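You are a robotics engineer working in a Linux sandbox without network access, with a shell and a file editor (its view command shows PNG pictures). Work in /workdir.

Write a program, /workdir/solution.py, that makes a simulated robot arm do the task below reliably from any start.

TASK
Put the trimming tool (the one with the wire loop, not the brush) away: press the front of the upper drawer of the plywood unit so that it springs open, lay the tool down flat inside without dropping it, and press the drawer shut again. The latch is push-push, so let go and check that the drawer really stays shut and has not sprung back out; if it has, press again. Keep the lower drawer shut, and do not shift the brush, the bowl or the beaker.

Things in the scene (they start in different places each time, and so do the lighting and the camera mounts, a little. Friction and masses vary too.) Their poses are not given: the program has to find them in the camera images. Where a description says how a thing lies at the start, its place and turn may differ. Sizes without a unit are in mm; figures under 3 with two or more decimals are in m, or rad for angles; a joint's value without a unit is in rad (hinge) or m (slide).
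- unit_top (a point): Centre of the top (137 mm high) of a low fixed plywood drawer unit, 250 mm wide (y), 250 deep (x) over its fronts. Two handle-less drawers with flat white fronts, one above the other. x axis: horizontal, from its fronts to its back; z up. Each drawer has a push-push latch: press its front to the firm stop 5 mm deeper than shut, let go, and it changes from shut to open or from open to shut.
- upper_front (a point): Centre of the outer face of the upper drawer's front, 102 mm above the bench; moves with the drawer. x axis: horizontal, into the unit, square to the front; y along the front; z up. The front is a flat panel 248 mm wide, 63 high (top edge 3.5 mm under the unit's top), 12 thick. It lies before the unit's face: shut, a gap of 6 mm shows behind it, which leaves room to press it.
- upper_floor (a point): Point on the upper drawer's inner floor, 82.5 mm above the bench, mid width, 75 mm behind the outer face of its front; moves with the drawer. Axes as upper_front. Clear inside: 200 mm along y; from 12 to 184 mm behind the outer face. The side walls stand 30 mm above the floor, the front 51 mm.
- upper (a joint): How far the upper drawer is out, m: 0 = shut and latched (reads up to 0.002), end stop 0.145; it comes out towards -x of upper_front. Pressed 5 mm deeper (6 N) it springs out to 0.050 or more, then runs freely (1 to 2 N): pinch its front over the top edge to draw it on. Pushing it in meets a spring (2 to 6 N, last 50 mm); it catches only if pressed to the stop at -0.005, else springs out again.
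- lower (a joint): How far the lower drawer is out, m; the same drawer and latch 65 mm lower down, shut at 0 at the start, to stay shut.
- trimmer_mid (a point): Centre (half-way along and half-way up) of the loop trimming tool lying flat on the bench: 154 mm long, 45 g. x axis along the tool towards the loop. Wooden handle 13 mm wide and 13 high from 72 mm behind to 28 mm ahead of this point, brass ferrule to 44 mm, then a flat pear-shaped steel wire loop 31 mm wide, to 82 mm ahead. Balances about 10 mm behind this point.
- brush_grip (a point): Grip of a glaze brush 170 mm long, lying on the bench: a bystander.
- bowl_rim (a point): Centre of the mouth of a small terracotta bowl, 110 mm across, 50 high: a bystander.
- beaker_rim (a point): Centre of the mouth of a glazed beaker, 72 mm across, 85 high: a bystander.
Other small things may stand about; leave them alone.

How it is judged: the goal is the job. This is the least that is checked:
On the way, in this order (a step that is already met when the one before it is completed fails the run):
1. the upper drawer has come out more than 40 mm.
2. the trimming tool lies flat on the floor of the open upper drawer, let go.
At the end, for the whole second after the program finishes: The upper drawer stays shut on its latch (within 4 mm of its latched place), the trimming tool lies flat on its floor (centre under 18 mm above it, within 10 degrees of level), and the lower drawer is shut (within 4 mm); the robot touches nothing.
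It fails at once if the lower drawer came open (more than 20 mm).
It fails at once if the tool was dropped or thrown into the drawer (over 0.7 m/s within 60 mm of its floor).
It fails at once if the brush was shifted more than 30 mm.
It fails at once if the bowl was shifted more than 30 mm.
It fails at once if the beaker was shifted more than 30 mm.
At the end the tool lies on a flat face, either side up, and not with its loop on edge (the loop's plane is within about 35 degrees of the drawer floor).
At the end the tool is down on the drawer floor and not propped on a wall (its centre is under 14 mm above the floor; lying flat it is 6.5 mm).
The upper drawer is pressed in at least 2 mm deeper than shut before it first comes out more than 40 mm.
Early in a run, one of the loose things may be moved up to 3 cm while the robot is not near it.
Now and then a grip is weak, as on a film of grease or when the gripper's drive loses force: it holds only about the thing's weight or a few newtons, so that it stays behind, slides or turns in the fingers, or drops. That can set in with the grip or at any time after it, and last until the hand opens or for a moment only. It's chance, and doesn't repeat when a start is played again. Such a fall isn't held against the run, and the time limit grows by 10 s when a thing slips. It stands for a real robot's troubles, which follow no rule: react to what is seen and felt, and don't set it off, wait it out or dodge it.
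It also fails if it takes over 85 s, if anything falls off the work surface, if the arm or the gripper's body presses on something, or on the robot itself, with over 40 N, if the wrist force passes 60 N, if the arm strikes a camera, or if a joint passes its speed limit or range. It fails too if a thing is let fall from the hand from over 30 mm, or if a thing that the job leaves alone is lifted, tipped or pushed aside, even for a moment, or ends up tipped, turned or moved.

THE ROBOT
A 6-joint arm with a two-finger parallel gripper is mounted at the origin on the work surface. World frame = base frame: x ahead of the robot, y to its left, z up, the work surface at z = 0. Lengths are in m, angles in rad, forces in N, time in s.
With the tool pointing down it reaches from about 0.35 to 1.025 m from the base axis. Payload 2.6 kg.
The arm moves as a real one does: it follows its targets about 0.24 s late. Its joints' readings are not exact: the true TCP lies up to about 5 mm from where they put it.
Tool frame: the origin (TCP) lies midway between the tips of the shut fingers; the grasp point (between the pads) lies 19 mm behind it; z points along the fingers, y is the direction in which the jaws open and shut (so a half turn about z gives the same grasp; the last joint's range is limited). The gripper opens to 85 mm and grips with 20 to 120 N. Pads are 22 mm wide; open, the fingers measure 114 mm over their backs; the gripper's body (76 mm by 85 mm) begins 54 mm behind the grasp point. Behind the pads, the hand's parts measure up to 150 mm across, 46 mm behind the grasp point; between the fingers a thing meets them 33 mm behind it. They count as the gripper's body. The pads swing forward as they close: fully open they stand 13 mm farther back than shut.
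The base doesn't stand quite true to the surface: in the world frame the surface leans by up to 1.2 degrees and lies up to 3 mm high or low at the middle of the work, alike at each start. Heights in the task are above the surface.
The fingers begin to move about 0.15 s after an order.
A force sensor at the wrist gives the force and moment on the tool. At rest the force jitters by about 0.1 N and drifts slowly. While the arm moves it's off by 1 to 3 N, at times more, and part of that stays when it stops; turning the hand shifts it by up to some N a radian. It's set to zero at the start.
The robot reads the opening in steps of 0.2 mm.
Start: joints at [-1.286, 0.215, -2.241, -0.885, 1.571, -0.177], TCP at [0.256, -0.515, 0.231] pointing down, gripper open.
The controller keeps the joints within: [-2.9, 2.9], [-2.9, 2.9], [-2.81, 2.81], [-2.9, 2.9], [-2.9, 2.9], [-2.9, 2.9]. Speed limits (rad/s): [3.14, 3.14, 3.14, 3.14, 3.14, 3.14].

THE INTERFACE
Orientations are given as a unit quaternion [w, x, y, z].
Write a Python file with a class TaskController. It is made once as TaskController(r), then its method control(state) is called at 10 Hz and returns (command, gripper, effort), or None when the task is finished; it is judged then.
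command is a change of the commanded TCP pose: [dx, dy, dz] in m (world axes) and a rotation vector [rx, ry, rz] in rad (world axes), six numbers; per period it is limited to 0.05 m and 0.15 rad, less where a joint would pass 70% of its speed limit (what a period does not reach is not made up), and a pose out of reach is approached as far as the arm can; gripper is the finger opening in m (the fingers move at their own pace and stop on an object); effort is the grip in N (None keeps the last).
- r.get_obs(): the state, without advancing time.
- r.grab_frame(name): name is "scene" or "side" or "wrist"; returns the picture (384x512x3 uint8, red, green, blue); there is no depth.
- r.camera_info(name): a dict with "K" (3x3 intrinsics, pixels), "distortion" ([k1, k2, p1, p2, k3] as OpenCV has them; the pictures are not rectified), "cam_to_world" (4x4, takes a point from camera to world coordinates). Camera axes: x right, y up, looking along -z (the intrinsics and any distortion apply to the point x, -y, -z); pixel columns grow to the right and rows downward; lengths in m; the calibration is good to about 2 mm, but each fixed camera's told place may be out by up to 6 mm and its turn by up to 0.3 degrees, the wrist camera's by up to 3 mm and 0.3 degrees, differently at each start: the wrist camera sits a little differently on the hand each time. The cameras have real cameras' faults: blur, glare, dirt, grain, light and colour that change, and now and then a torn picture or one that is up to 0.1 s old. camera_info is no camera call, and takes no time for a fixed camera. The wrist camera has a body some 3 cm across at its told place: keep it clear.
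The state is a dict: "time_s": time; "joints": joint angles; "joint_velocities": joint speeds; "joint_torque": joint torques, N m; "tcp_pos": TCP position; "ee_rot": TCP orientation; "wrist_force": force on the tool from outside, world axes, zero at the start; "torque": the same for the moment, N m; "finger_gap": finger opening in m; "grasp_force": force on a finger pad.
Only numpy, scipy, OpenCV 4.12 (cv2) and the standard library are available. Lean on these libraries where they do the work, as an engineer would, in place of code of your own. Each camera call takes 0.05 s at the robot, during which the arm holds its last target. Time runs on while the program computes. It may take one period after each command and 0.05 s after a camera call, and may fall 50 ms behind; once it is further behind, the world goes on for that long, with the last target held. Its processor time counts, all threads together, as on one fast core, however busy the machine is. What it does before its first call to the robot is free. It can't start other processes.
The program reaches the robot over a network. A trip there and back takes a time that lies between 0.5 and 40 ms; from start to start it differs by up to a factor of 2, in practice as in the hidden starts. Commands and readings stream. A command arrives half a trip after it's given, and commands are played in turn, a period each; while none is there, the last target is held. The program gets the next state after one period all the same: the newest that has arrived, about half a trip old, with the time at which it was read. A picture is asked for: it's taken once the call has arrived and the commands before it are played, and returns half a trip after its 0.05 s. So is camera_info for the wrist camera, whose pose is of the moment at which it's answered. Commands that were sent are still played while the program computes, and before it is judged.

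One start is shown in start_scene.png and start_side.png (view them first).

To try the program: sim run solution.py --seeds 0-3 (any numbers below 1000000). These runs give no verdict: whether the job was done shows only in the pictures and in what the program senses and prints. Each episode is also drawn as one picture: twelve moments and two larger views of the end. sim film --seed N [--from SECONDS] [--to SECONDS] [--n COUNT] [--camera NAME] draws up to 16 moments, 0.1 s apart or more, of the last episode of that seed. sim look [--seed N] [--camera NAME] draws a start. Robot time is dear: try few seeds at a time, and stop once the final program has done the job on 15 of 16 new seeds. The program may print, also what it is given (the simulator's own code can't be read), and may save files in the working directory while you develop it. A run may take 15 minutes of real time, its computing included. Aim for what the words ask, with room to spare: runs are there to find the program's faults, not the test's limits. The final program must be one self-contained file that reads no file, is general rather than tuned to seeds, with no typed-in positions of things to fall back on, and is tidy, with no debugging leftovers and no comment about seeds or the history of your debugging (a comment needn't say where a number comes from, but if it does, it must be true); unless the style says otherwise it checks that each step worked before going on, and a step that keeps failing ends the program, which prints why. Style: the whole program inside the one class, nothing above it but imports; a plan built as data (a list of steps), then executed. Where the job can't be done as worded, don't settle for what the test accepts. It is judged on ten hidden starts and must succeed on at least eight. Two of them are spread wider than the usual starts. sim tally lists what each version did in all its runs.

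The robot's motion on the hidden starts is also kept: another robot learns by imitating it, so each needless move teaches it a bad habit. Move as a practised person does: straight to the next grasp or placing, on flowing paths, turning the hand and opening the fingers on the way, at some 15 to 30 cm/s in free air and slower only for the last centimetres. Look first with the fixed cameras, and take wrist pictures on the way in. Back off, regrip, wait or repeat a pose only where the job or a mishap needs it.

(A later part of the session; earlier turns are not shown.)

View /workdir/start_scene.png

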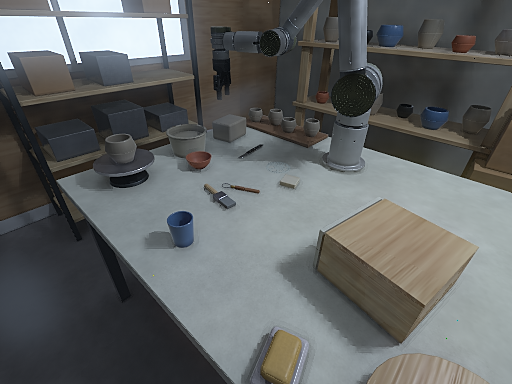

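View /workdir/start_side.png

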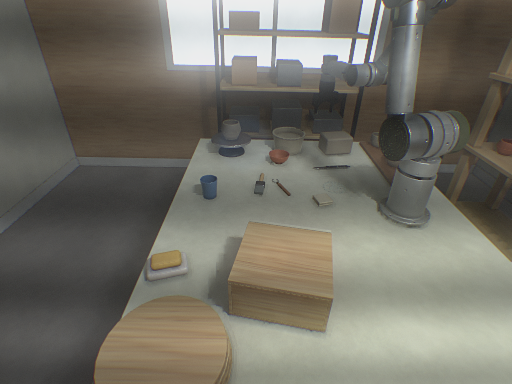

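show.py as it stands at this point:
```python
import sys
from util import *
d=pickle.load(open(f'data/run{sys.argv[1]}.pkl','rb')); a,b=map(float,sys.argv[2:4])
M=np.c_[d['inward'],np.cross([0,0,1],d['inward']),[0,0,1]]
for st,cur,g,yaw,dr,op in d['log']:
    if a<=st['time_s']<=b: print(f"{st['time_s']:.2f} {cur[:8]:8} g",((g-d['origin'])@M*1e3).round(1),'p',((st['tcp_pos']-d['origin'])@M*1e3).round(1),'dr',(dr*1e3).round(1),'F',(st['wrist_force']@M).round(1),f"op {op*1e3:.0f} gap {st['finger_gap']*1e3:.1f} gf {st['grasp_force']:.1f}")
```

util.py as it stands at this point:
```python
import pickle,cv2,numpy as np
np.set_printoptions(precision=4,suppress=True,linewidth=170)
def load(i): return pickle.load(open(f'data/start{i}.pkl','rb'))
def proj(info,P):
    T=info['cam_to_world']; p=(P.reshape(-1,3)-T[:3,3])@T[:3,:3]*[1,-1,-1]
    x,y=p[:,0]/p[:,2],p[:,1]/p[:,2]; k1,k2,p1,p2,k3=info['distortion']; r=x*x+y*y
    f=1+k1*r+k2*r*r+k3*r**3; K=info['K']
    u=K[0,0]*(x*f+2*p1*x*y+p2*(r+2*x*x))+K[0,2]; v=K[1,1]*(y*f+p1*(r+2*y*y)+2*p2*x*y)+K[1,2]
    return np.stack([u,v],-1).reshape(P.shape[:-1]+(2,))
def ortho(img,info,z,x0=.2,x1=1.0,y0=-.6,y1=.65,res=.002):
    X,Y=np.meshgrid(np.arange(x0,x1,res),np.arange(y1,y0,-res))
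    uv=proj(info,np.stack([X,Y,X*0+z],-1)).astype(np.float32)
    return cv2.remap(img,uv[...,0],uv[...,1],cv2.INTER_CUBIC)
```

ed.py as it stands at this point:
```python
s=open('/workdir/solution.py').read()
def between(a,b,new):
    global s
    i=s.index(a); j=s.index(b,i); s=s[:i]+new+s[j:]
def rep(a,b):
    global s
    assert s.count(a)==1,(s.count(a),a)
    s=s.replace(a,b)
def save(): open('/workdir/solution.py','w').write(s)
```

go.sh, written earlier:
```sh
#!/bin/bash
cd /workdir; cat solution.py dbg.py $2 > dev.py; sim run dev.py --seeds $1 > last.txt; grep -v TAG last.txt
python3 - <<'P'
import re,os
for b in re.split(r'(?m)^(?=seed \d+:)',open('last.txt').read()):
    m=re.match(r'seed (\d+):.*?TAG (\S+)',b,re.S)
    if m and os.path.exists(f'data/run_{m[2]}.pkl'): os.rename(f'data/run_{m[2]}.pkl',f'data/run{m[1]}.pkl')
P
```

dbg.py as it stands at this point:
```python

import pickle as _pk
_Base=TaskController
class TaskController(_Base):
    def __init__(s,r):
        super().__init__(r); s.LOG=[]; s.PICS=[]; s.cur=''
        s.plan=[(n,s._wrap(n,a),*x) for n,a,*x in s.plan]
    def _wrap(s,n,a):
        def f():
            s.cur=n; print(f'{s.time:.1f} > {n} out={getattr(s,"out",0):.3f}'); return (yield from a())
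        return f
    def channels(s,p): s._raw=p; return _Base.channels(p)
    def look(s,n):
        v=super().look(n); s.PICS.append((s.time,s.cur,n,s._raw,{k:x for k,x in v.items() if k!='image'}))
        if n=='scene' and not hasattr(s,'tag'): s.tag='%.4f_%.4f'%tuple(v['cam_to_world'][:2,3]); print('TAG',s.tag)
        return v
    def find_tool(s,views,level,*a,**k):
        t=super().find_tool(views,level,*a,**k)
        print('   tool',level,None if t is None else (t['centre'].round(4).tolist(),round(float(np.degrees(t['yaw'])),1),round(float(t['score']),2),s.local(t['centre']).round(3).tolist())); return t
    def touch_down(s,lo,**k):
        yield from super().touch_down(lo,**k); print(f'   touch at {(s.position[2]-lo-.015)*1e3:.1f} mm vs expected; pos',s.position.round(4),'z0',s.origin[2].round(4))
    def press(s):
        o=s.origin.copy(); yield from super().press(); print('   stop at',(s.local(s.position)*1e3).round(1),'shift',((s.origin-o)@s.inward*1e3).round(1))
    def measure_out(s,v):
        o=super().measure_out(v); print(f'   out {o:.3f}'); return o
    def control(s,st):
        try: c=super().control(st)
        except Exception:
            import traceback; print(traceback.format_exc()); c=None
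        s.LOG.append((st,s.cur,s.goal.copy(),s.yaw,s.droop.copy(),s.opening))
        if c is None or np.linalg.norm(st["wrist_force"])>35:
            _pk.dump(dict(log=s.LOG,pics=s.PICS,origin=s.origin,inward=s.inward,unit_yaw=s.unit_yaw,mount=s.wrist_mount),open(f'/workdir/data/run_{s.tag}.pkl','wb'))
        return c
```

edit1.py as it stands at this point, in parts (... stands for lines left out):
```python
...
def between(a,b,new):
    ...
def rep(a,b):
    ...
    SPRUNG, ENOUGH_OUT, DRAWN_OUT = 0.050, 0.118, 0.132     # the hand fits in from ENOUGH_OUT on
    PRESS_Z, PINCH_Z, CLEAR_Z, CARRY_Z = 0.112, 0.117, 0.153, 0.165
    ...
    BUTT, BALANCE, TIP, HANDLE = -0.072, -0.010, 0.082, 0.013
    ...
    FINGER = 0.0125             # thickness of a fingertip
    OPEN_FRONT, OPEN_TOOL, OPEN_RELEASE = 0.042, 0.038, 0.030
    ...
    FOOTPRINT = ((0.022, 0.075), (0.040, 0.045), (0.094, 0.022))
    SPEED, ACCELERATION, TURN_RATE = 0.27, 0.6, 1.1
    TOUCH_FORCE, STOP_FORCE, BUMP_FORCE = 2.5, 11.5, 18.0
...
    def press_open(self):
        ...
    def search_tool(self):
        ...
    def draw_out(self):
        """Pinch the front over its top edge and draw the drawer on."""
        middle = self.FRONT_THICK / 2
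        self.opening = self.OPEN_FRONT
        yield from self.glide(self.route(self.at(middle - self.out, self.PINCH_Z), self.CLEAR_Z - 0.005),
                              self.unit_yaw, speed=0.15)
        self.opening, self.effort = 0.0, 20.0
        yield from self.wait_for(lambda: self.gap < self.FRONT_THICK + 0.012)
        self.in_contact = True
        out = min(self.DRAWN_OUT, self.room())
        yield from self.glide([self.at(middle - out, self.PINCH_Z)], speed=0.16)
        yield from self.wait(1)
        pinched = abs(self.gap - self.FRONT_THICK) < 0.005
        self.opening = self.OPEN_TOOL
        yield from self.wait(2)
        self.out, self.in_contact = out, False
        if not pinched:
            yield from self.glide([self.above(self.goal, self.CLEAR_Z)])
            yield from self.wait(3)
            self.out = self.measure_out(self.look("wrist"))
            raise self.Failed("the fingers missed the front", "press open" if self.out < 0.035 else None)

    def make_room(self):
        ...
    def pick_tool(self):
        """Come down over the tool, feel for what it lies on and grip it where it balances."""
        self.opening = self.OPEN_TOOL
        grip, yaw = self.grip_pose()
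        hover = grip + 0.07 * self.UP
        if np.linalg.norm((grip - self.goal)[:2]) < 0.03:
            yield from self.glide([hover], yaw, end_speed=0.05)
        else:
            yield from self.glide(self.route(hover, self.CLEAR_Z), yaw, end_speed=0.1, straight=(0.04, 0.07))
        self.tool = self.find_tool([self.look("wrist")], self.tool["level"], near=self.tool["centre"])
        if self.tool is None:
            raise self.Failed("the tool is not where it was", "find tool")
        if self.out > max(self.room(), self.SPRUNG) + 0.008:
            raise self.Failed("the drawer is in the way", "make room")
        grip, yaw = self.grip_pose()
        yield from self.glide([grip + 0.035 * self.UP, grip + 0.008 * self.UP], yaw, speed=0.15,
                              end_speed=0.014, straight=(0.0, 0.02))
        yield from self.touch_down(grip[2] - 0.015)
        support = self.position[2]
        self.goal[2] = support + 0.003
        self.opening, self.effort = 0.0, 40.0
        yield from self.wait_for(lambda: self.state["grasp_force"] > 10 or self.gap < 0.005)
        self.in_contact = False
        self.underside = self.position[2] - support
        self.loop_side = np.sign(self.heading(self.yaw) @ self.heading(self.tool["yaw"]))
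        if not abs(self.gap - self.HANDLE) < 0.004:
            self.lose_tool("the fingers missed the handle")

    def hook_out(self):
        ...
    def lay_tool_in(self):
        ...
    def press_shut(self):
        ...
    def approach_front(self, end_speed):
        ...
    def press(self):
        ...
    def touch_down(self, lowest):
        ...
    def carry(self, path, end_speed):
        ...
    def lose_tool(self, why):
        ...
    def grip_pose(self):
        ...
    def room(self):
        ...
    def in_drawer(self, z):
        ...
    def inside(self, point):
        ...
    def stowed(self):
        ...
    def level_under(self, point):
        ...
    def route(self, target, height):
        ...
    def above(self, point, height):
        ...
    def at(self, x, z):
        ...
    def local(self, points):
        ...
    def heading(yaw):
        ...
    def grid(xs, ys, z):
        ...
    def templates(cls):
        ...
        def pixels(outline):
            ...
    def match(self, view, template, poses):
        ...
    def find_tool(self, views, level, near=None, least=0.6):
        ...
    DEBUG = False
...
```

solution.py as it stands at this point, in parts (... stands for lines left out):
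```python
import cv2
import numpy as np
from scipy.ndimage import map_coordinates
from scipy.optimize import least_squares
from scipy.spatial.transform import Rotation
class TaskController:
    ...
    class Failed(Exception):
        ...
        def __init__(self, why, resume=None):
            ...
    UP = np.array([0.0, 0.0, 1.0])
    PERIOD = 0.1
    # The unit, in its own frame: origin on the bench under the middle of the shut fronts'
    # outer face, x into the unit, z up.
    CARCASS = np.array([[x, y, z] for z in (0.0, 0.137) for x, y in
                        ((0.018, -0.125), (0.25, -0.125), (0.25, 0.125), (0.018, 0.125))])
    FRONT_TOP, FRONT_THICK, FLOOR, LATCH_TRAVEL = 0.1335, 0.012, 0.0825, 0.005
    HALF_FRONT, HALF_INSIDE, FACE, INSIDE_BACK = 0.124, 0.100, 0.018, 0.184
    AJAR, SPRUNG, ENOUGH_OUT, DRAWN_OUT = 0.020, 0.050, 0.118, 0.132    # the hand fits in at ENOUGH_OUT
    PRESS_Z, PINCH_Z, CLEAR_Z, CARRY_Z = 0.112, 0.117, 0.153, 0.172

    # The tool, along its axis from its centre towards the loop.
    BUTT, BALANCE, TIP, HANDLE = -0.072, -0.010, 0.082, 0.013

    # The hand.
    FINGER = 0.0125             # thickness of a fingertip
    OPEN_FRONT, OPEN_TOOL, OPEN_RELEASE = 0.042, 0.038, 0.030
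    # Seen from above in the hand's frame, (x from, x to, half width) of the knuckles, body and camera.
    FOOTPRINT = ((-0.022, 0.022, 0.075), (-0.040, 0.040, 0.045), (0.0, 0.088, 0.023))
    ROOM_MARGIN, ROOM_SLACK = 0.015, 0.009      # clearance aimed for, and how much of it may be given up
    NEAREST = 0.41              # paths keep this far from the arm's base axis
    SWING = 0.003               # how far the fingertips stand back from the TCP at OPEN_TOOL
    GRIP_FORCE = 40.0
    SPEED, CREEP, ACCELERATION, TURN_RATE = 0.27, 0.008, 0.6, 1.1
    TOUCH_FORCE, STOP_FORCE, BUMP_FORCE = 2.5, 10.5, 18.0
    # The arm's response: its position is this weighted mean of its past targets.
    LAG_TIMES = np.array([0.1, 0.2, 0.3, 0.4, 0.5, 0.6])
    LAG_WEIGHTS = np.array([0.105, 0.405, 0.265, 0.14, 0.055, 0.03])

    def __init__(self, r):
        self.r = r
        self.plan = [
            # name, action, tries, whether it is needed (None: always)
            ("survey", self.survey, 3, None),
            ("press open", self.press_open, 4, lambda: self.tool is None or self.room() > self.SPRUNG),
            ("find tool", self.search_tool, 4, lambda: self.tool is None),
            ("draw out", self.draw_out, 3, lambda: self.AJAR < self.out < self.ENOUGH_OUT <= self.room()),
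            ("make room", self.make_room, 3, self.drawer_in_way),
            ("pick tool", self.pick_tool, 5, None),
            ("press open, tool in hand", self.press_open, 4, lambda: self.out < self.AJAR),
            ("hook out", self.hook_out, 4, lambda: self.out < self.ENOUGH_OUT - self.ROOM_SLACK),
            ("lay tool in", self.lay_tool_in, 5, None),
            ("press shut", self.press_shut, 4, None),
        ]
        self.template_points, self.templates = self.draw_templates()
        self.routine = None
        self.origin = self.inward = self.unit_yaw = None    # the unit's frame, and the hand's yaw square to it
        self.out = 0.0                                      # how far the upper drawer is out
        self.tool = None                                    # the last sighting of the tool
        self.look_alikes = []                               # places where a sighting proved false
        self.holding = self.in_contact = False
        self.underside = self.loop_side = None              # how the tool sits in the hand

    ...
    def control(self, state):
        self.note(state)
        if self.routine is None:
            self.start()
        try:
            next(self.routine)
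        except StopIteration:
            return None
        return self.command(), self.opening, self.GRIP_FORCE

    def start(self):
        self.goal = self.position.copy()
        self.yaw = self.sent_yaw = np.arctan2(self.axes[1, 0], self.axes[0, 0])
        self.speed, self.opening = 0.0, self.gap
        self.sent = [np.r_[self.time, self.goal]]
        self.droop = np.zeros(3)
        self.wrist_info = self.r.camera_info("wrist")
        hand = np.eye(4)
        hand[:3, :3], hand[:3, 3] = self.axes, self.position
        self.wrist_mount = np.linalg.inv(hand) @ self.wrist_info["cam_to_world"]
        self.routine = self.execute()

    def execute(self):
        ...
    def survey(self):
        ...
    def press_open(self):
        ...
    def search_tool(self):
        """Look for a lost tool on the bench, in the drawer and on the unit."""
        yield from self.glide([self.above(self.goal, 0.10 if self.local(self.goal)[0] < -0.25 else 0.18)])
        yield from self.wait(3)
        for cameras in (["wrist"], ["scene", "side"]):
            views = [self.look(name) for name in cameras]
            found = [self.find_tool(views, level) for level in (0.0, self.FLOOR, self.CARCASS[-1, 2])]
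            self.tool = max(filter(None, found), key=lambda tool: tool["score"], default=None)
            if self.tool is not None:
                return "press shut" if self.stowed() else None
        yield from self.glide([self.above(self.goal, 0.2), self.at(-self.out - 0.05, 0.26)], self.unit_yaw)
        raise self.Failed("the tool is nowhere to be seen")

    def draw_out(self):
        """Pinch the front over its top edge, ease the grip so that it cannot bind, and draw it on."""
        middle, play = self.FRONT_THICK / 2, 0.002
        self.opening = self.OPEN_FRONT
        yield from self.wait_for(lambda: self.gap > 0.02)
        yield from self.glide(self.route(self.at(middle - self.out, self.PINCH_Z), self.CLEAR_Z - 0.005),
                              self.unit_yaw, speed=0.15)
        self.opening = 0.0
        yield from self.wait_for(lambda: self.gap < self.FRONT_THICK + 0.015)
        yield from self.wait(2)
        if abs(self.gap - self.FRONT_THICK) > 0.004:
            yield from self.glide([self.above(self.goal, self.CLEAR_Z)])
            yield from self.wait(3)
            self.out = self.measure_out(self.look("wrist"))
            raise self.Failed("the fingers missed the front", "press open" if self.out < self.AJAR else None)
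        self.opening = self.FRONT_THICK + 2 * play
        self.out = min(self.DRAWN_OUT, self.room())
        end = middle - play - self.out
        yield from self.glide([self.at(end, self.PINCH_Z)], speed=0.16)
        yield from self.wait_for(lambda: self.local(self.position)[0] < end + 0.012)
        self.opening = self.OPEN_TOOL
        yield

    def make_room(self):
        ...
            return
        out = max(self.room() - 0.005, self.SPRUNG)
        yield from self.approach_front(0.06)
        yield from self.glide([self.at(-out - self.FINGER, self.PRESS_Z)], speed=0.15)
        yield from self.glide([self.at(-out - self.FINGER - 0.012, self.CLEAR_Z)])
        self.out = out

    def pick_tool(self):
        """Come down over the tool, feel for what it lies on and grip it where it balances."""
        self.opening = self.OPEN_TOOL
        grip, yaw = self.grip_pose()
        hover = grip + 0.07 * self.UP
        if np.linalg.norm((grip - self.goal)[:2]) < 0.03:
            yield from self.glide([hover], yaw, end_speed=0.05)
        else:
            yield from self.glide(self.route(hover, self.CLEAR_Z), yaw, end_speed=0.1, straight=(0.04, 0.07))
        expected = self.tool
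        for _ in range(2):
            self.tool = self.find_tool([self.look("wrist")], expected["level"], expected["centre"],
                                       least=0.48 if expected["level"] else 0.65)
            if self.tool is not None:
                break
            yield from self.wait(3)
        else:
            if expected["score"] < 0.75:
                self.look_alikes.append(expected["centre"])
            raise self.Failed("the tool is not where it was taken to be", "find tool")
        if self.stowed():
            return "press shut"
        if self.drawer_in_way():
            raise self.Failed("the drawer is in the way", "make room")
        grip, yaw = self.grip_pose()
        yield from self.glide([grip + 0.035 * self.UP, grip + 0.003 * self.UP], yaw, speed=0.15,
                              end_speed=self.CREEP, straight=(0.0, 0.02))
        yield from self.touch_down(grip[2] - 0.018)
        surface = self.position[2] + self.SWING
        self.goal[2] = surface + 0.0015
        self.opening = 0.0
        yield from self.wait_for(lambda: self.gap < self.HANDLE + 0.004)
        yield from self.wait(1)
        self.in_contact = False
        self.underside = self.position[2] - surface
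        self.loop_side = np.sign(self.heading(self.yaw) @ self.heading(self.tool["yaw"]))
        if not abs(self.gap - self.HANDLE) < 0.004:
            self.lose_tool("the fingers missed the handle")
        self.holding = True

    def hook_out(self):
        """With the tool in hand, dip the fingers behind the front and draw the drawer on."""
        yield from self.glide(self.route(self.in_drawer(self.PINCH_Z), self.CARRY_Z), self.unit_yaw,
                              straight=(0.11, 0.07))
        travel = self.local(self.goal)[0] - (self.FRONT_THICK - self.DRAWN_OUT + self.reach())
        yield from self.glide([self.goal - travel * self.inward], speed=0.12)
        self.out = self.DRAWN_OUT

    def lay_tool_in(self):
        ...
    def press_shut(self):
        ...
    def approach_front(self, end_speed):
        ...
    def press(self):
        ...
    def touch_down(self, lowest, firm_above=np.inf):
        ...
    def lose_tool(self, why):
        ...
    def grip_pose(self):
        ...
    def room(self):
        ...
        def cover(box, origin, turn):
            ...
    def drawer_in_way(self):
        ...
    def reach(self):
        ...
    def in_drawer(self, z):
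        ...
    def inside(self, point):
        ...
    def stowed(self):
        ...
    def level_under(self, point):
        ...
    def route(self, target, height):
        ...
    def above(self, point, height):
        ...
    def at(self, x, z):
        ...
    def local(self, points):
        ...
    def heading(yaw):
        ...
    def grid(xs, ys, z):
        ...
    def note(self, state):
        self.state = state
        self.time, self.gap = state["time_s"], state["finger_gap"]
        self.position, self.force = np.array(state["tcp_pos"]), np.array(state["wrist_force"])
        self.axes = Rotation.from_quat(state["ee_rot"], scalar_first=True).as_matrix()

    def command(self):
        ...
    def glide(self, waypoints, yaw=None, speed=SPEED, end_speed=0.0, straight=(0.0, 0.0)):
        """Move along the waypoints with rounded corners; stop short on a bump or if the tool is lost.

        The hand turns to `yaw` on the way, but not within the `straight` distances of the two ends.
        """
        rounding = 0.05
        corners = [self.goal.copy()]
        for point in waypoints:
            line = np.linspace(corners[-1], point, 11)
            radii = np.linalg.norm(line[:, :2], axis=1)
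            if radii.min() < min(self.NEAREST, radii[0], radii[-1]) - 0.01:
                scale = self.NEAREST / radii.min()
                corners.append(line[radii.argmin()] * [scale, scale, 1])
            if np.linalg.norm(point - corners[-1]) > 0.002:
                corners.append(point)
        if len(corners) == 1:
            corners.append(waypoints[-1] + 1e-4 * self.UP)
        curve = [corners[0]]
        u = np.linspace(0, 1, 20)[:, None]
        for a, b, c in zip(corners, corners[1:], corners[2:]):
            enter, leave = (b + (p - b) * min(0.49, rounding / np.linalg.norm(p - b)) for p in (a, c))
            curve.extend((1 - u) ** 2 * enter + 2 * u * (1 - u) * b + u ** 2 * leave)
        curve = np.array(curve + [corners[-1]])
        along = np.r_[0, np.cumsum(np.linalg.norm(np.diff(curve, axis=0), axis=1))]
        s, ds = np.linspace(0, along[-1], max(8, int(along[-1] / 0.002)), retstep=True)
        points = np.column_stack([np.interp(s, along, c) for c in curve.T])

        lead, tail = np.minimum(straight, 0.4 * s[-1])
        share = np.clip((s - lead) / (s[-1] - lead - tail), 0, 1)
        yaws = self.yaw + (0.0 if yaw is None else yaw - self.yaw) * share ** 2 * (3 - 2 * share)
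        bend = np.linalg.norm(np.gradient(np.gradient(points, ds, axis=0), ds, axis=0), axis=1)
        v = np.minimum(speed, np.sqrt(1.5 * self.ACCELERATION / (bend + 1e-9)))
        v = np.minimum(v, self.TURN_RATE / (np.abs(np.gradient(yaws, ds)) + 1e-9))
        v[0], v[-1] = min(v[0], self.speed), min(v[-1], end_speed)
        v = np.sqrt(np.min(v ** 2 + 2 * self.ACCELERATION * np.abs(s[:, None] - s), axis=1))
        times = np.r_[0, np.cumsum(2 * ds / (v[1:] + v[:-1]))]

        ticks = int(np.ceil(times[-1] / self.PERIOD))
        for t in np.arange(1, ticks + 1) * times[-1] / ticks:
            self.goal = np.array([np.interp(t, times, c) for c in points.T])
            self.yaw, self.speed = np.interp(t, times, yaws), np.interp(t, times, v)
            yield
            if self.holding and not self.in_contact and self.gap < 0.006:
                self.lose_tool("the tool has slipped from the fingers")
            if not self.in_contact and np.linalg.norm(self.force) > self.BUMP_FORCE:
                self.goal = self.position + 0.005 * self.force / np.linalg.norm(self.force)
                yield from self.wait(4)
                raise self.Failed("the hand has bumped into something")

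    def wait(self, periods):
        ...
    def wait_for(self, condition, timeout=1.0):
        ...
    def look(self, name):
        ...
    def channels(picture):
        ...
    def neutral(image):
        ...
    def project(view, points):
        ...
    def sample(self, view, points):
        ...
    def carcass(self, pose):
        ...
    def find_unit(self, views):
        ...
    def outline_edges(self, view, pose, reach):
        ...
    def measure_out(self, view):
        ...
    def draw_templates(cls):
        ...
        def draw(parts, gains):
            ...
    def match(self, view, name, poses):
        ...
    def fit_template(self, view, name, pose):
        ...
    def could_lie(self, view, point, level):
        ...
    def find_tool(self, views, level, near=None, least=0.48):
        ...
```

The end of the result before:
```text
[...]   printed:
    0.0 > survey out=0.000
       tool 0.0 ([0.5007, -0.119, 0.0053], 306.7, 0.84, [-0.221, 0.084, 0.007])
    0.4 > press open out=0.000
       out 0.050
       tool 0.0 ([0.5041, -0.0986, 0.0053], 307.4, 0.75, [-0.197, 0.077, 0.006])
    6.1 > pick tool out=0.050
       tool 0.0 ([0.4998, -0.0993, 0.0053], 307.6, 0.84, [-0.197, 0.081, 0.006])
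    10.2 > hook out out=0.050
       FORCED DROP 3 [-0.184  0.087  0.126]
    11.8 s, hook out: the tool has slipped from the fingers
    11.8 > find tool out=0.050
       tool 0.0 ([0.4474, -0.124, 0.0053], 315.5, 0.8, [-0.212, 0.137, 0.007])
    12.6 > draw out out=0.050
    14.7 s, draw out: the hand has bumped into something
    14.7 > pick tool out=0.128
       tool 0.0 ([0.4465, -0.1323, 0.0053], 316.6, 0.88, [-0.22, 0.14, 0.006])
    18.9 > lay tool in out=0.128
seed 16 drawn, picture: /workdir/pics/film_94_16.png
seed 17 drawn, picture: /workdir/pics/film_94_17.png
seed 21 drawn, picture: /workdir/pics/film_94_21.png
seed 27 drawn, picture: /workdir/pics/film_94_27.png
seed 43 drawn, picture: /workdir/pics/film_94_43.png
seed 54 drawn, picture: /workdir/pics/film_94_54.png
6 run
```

```bash
cd /workdir; python3 show.py 43 12.4 15.2;python3 show.py 43 20.3 22; python3 - <<'E'
from util import *
ims=[]
for sd in (17,54,16):
    d=pickle.load(open(f'data/run{sd}.pkl','rb'))
    P=[p for p in d['pics'] if p[1]=='find tool']; ims.append(np.hstack([p[3] for p in P[:4]]))
cv2.imwrite('o.png',np.vstack(ims)[...,::-1])
E
```

View /workdir/o.png

```text
Traceback (most recent call last):
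  File "/workdir/show.py", line 3, in <module>
    d=pickle.load(open(f'data/run{sys.argv[1]}.pkl','rb')); a,b=map(float,sys.argv[2:4])
                  ~~~~^^^^^^^^^^^^^^^^^^^^^^^^^^^^^^^^^^^
FileNotFoundError: [Errno 2] No such file or directory: 'data/run43.pkl'
Traceback (most recent call last):
  File "/workdir/show.py", line 3, in <module>
    d=pickle.load(open(f'data/run{sys.argv[1]}.pkl','rb')); a,b=map(float,sys.argv[2:4])
                  ~~~~^^^^^^^^^^^^^^^^^^^^^^^^^^^^^^^^^^^
FileNotFoundError: [Errno 2] No such file or directory: 'data/run43.pkl'
```

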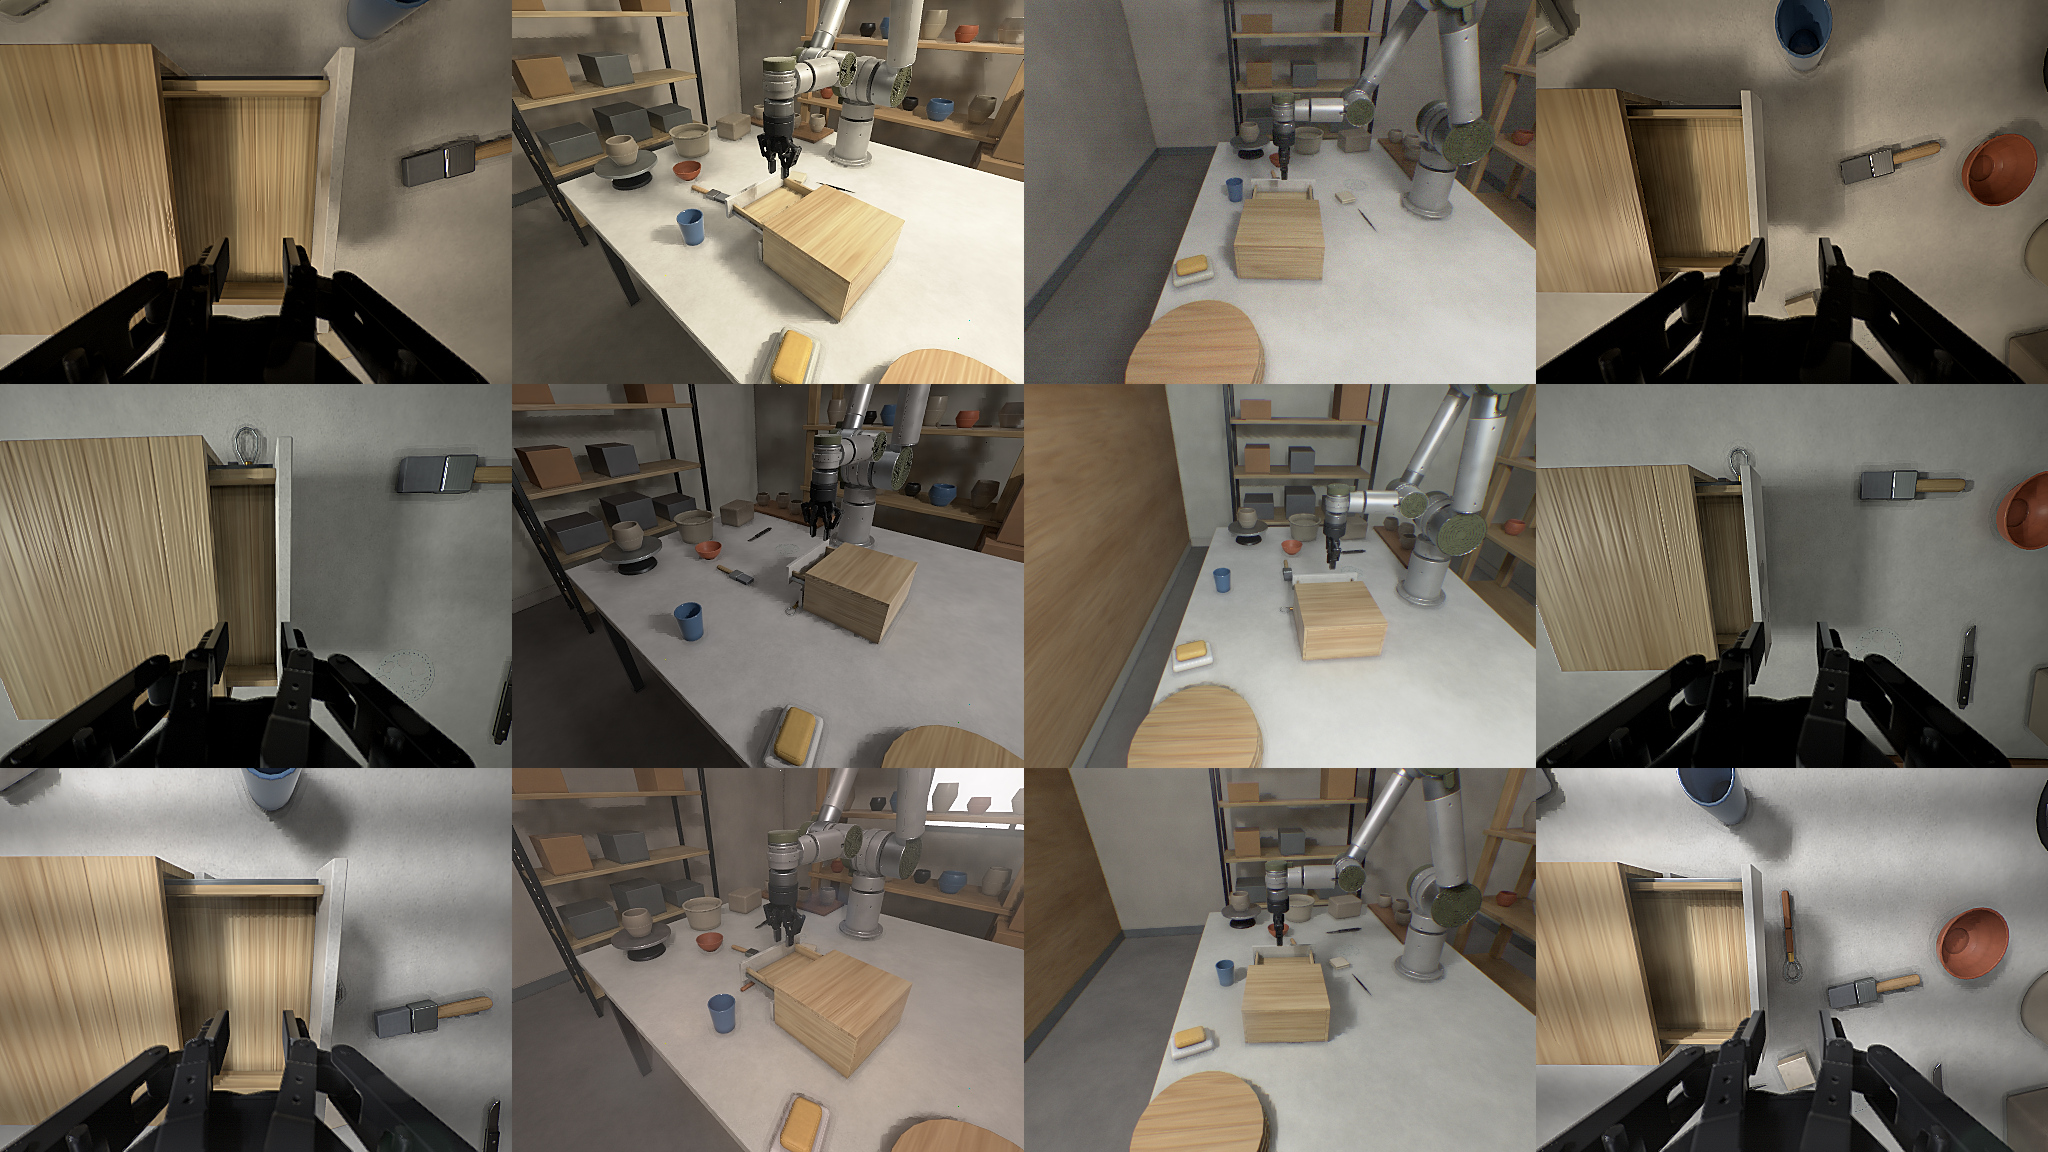

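```bash
cd /workdir; python3 - <<'E'
from ed import *
rep("corners.append(waypoints[-1] + 1e-4 * self.UP)","corners.append(self.goal + 1e-4 * self.UP)")
rep('''        yield from self.glide([self.above(self.goal, 0.2), self.at(-self.out - 0.05, 0.26)], self.unit_yaw)
''','''        # The drawer may hide it: look from before the front and then, if need be, push the drawer back.
        if self.local(self.goal)[2] > self.OVERVIEW_Z - 0.01 and self.out > self.SPRUNG + 0.01:
            yield from self.push_back(self.SPRUNG)
        overview = self.at(-self.out - 0.1, self.OVERVIEW_Z) - 0.04 * self.heading(self.unit_yaw)
        yield from self.glide([self.above(self.goal, self.CARRY_Z), overview], self.unit_yaw)
''')
rep("PRESS_Z, PINCH_Z, CLEAR_Z, CARRY_Z = 0.112, 0.117, 0.153, 0.172","PRESS_Z, PINCH_Z, CLEAR_Z, CARRY_Z, OVERVIEW_Z = 0.112, 0.117, 0.153, 0.172, 0.26    # TCP heights")
between("        self.opening = 0.0\n        yield from self.wait_for(lambda: self.gap < self.FRONT_THICK + 0.015)","    def pick_tool",'''        self.opening, self.effort = 0.0, self.PINCH_FORCE
        yield from self.wait_for(lambda: self.gap < self.FRONT_THICK + 0.015)
        self.in_contact = True
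        yield from self.wait(2)
        if abs(self.gap - self.FRONT_THICK) > 0.004:
            self.in_contact = False
            yield from self.glide([self.above(self.goal, self.CLEAR_Z)])
            yield from self.wait(3)
            self.out = self.measure_out(self.look("wrist"))
            raise self.Failed("the fingers missed the front", "press open" if self.out < self.AJAR else None)
        self.opening = self.FRONT_THICK + 2 * play
        out = min(self.DRAWN_OUT, self.room())
        for _ in self.glide([self.at(middle - play - out, self.PINCH_Z)], speed=0.16):
            self.in_contact = self.gap < self.FRONT_THICK + play
            self.out = middle - play - self.local(self.position)[0]
            yield
        yield from self.wait_for(lambda: self.local(self.position - self.goal + self.origin)[0] < 0.012)
        self.out, self.opening, self.in_contact = out, self.OPEN_TOOL, False
        yield

    def make_room(self):
        """Push the drawer back, or shut if its spring leaves no choice, to uncover a tool close to it."""
        if self.room() < -self.ROOM_SLACK:
            raise self.Failed("the tool lies too close to the unit to be gripped")
        if self.room() < self.SPRUNG:
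            yield from self.press_shut()
        else:
            yield from self.push_back(max(self.room() - 0.005, self.SPRUNG))

''')
rep("self.local(self.position - self.goal + self.origin)[0] < 0.012","(self.position - self.goal) @ self.inward < 0.012")
rep('''    def touch_down(''','''    def push_back(self, out):
        """Push the open drawer in until it is `out` out, and rise clear of it."""
        yield from self.approach_front(0.06)
        yield from self.glide([self.at(-out - self.FINGER, self.PRESS_Z)], speed=0.15)
        self.out = out
        yield from self.wait(2)
        yield from self.glide([self.at(-out - self.FINGER - 0.012, self.CLEAR_Z)])
        self.opening = self.OPEN_TOOL

    def touch_down(''')
rep('''        self.goal[2] = surface + 0.0015
        self.opening = 0.0
''','''        self.goal[2] = surface + 0.0015
        self.opening, self.effort = 0.0, self.GRIP_FORCE
''')
rep("    GRIP_FORCE = 40.0\n","    PINCH_FORCE, GRIP_FORCE = 20.0, 40.0\n")
rep("self.opening, self.GRIP_FORCE\n\n    def start","self.opening, self.effort\n\n    def start")
rep("self.speed, self.opening = 0.0, self.gap","self.speed, self.opening, self.effort = 0.0, self.gap, self.GRIP_FORCE")
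rep("        self.state = state\n","")
between("        travel = self.local(self.goal)[0]","        self.out = self.DRAWN_OUT",'''        behind = self.FRONT_THICK + self.reach()
        travel = self.local(self.goal)[0] - (behind - self.DRAWN_OUT)
        for _ in self.glide([self.goal - travel * self.inward], speed=0.12):
            self.out = max(self.out, behind - self.local(self.goal)[0])
            yield
''')
rep("        self.out = self.DRAWN_OUT\n","")
rep('("find tool", self.search_tool, 4,','("find tool", self.search_tool, 5,')
save()
E
sed -i 's/>35:/>17:/' dbg.py; ./go.sh 17,43,29,33 drop.py | grep -v "stop at\|touch at\|None"
```

```text
seed 17: ran (35.5 s, 0.54 s of it while the program computed)
  peaks (forces smoothed over 0.04 s; joint_speed as a share of its limit): {'wrist_N': 17.66, 'joint_speed': 0.43}
  printed:
    0.0 > survey out=0.000
       tool 0.0 ([0.41, -0.2708, 0.0048], 35.9, 0.89, [-0.387, 0.153, 0.007])
    0.5 > press open out=0.000
       out 0.049
       tool 0.0 ([0.4107, -0.2878, 0.0048], 36.4, 0.88, [-0.401, 0.151, 0.007])
    6.3 > draw out out=0.049
    8.5 > pick tool out=0.132
       tool 0.0 ([0.4005, -0.2915, 0.0048], 35.5, 0.87, [-0.406, 0.16, 0.007])
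    12.7 > lay tool in out=0.132
       FORCED DROP 1 [-0.255  0.101  0.175]
    15.1 s, lay tool in: the tool has slipped from the fingers
    15.1 > find tool out=0.132
    17.5 s, find tool: the tool is nowhere to be seen
    17.5 > find tool out=0.132
       tool 0.0 ([0.5355, -0.0892, 0.0048], 12.0, 0.81, [-0.194, 0.041, 0.007])
    18.0 > make room out=0.132
    20.5 > pick tool out=0.099
       tool 0.0 ([0.5348, -0.0882, 0.0048], 12.2, 0.81, [-0.193, 0.042, 0.007])
    23.6 > hook out out=0.099
    26.4 > lay tool in out=0.132
       tool 0.0825 ([0.5854, 0.0427, 0.0873], 355.5, 0.83, [-0.059, 0.001, 0.089])
    29.8 > press shut out=0.132
       out 0.000
    Done after 34.2 s: the tool is in the drawer and the drawer stays shut.
seed 43: ran (30.02 s, 0.27 s of it while the program computed)
  peaks (forces smoothed over 0.04 s; joint_speed as a share of its limit): {'wrist_N': 19.68, 'joint_speed': 0.37}
  printed:
    0.0 > survey out=0.000
       tool 0.0 ([0.5007, -0.119, 0.0053], 306.7, 0.84, [-0.221, 0.084, 0.007])
    0.4 > press open out=0.000
       out 0.050
       tool 0.0 ([0.5041, -0.0986, 0.0053], 307.4, 0.75, [-0.197, 0.077, 0.006])
    6.1 > pick tool out=0.050
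       tool 0.0 ([0.4998, -0.0993, 0.0053], 307.6, 0.84, [-0.197, 0.081, 0.006])
    10.2 > hook out out=0.050
       FORCED DROP 3 [-0.184  0.087  0.126]
    11.8 s, hook out: the tool has slipped from the fingers
    11.8 > find tool out=0.050
       tool 0.0 ([0.4474, -0.124, 0.0053], 315.5, 0.8, [-0.212, 0.137, 0.007])
    12.6 > draw out out=0.050
    15.2 > pick tool out=0.128
       tool 0.0 ([0.4467, -0.1317, 0.0053], 316.7, 0.86, [-0.22, 0.139, 0.006])
    19.4 > lay tool in out=0.128
       tool 0.0825 ([0.5524, 0.0537, 0.0878], 9.8, 0.84, [-0.055, 0.003, 0.089])
    24.4 > press shut out=0.128
       out 0.000
    Done after 28.7 s: the tool is in the drawer and the drawer stays shut.
seed 29: ran (34.57 s, 0.51 s of it while the program computed)
  peaks (forces smoothed over 0.04 s; joint_speed as a share of its limit): {'wrist_N': 37.97, 'joint_speed': 0.47}
  printed:
    0.0 > survey out=0.000
       tool 0.0 ([0.6022, -0.1852, 0.0004], 349.7, 0.82, [-0.323, -0.22, 0.007])
    0.4 > press open out=0.000
       out 0.048
       tool 0.0 ([0.5932, -0.1569, 0.0004], 350.4, 0.84, [-0.297, -0.207, 0.007])
    6.4 > draw out out=0.048
    8.8 > pick tool out=0.132
       tool 0.0 ([0.5873, -0.1525, 0.0004], 350.9, 0.79, [-0.294, -0.2, 0.007])
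    12.4 > lay tool in out=0.132
       FORCED DROP 0 [-0.256 -0.161  0.17 ]
    14.3 s, lay tool in: the tool has slipped from the fingers
    14.3 > find tool out=0.132
    16.5 s, find tool: the tool is nowhere to be seen
    16.5 > find tool out=0.132
       tool 0.0 ([0.494, 0.0049, 0.0004], 12.3, 0.76, [-0.15, -0.087, 0.007])
    17.0 > make room out=0.132
    19.8 > pick tool out=0.056
       tool 0.0 ([0.4929, 0.0017, 0.0004], 12.1, 0.77, [-0.154, -0.086, 0.007])
    22.8 > hook out out=0.056
    25.8 > lay tool in out=0.132
       tool 0.0825 ([0.4203, 0.1075, 0.0829], 352.3, 0.64, [-0.058, 0.0, 0.089])
    28.9 > press shut out=0.132
       out 0.000
    Done after 33.2 s: the tool is in the drawer and the drawer stays shut.
seed 33: ran (23.73 s, 0.73 s of it while the program computed)
  peaks (forces smoothed over 0.04 s; joint_speed as a share of its limit): {'wrist_N': 20.44, 'joint_speed': 0.35}
  printed:
    0.0 > survey out=0.000
       tool 0.0 ([0.5165, -0.2426, 0.0039], -166.3, 0.88, [-0.441, -0.108, 0.006])
    0.5 > press open out=0.000
       out 0.049
       tool 0.0 ([0.5186, -0.2253, 0.0039], -165.9, 0.86, [-0.422, -0.107, 0.006])
    6.4 > draw out out=0.049
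    8.5 > pick tool out=0.132
       tool 0.0 ([0.5238, -0.2233, 0.0039], -165.7, 0.89, [-0.419, -0.112, 0.006])
    12.5 > lay tool in out=0.132
       FORCED DROP 3 [-0.256 -0.071  0.171]
    14.9 s, lay tool in: the tool has slipped from the fingers
    14.9 > find tool out=0.132
    17.1 s, find tool: the tool is nowhere to be seen
    17.1 > find tool out=0.132
    21.8 s, find tool: the tool is nowhere to be seen
    21.8 > find tool out=0.050
       tool 0.0 ([0.4651, 0.1343, 0.0039], -163.0, 0.9, [-0.074, -0.002, 0.006])
    22.3 > make room out=0.050
    22.3 s, make room: the tool lies too close to the unit to be gripped
    22.3 > make room out=0.050
    22.3 s, make room: the tool lies too close to the unit to be gripped
    22.3 > make room out=0.050
    22.3 s, make room: the tool lies too close to the unit to be gripped
    Giving up: 'make room' failed 3 times.
seed 17 drawn, picture: /workdir/pics/film_98_17.png
seed 29 drawn, picture: /workdir/pics/film_98_29.png
seed 33 drawn, picture: /workdir/pics/film_98_33.png
seed 43 drawn, picture: /workdir/pics/film_98_43.png
4 run
```

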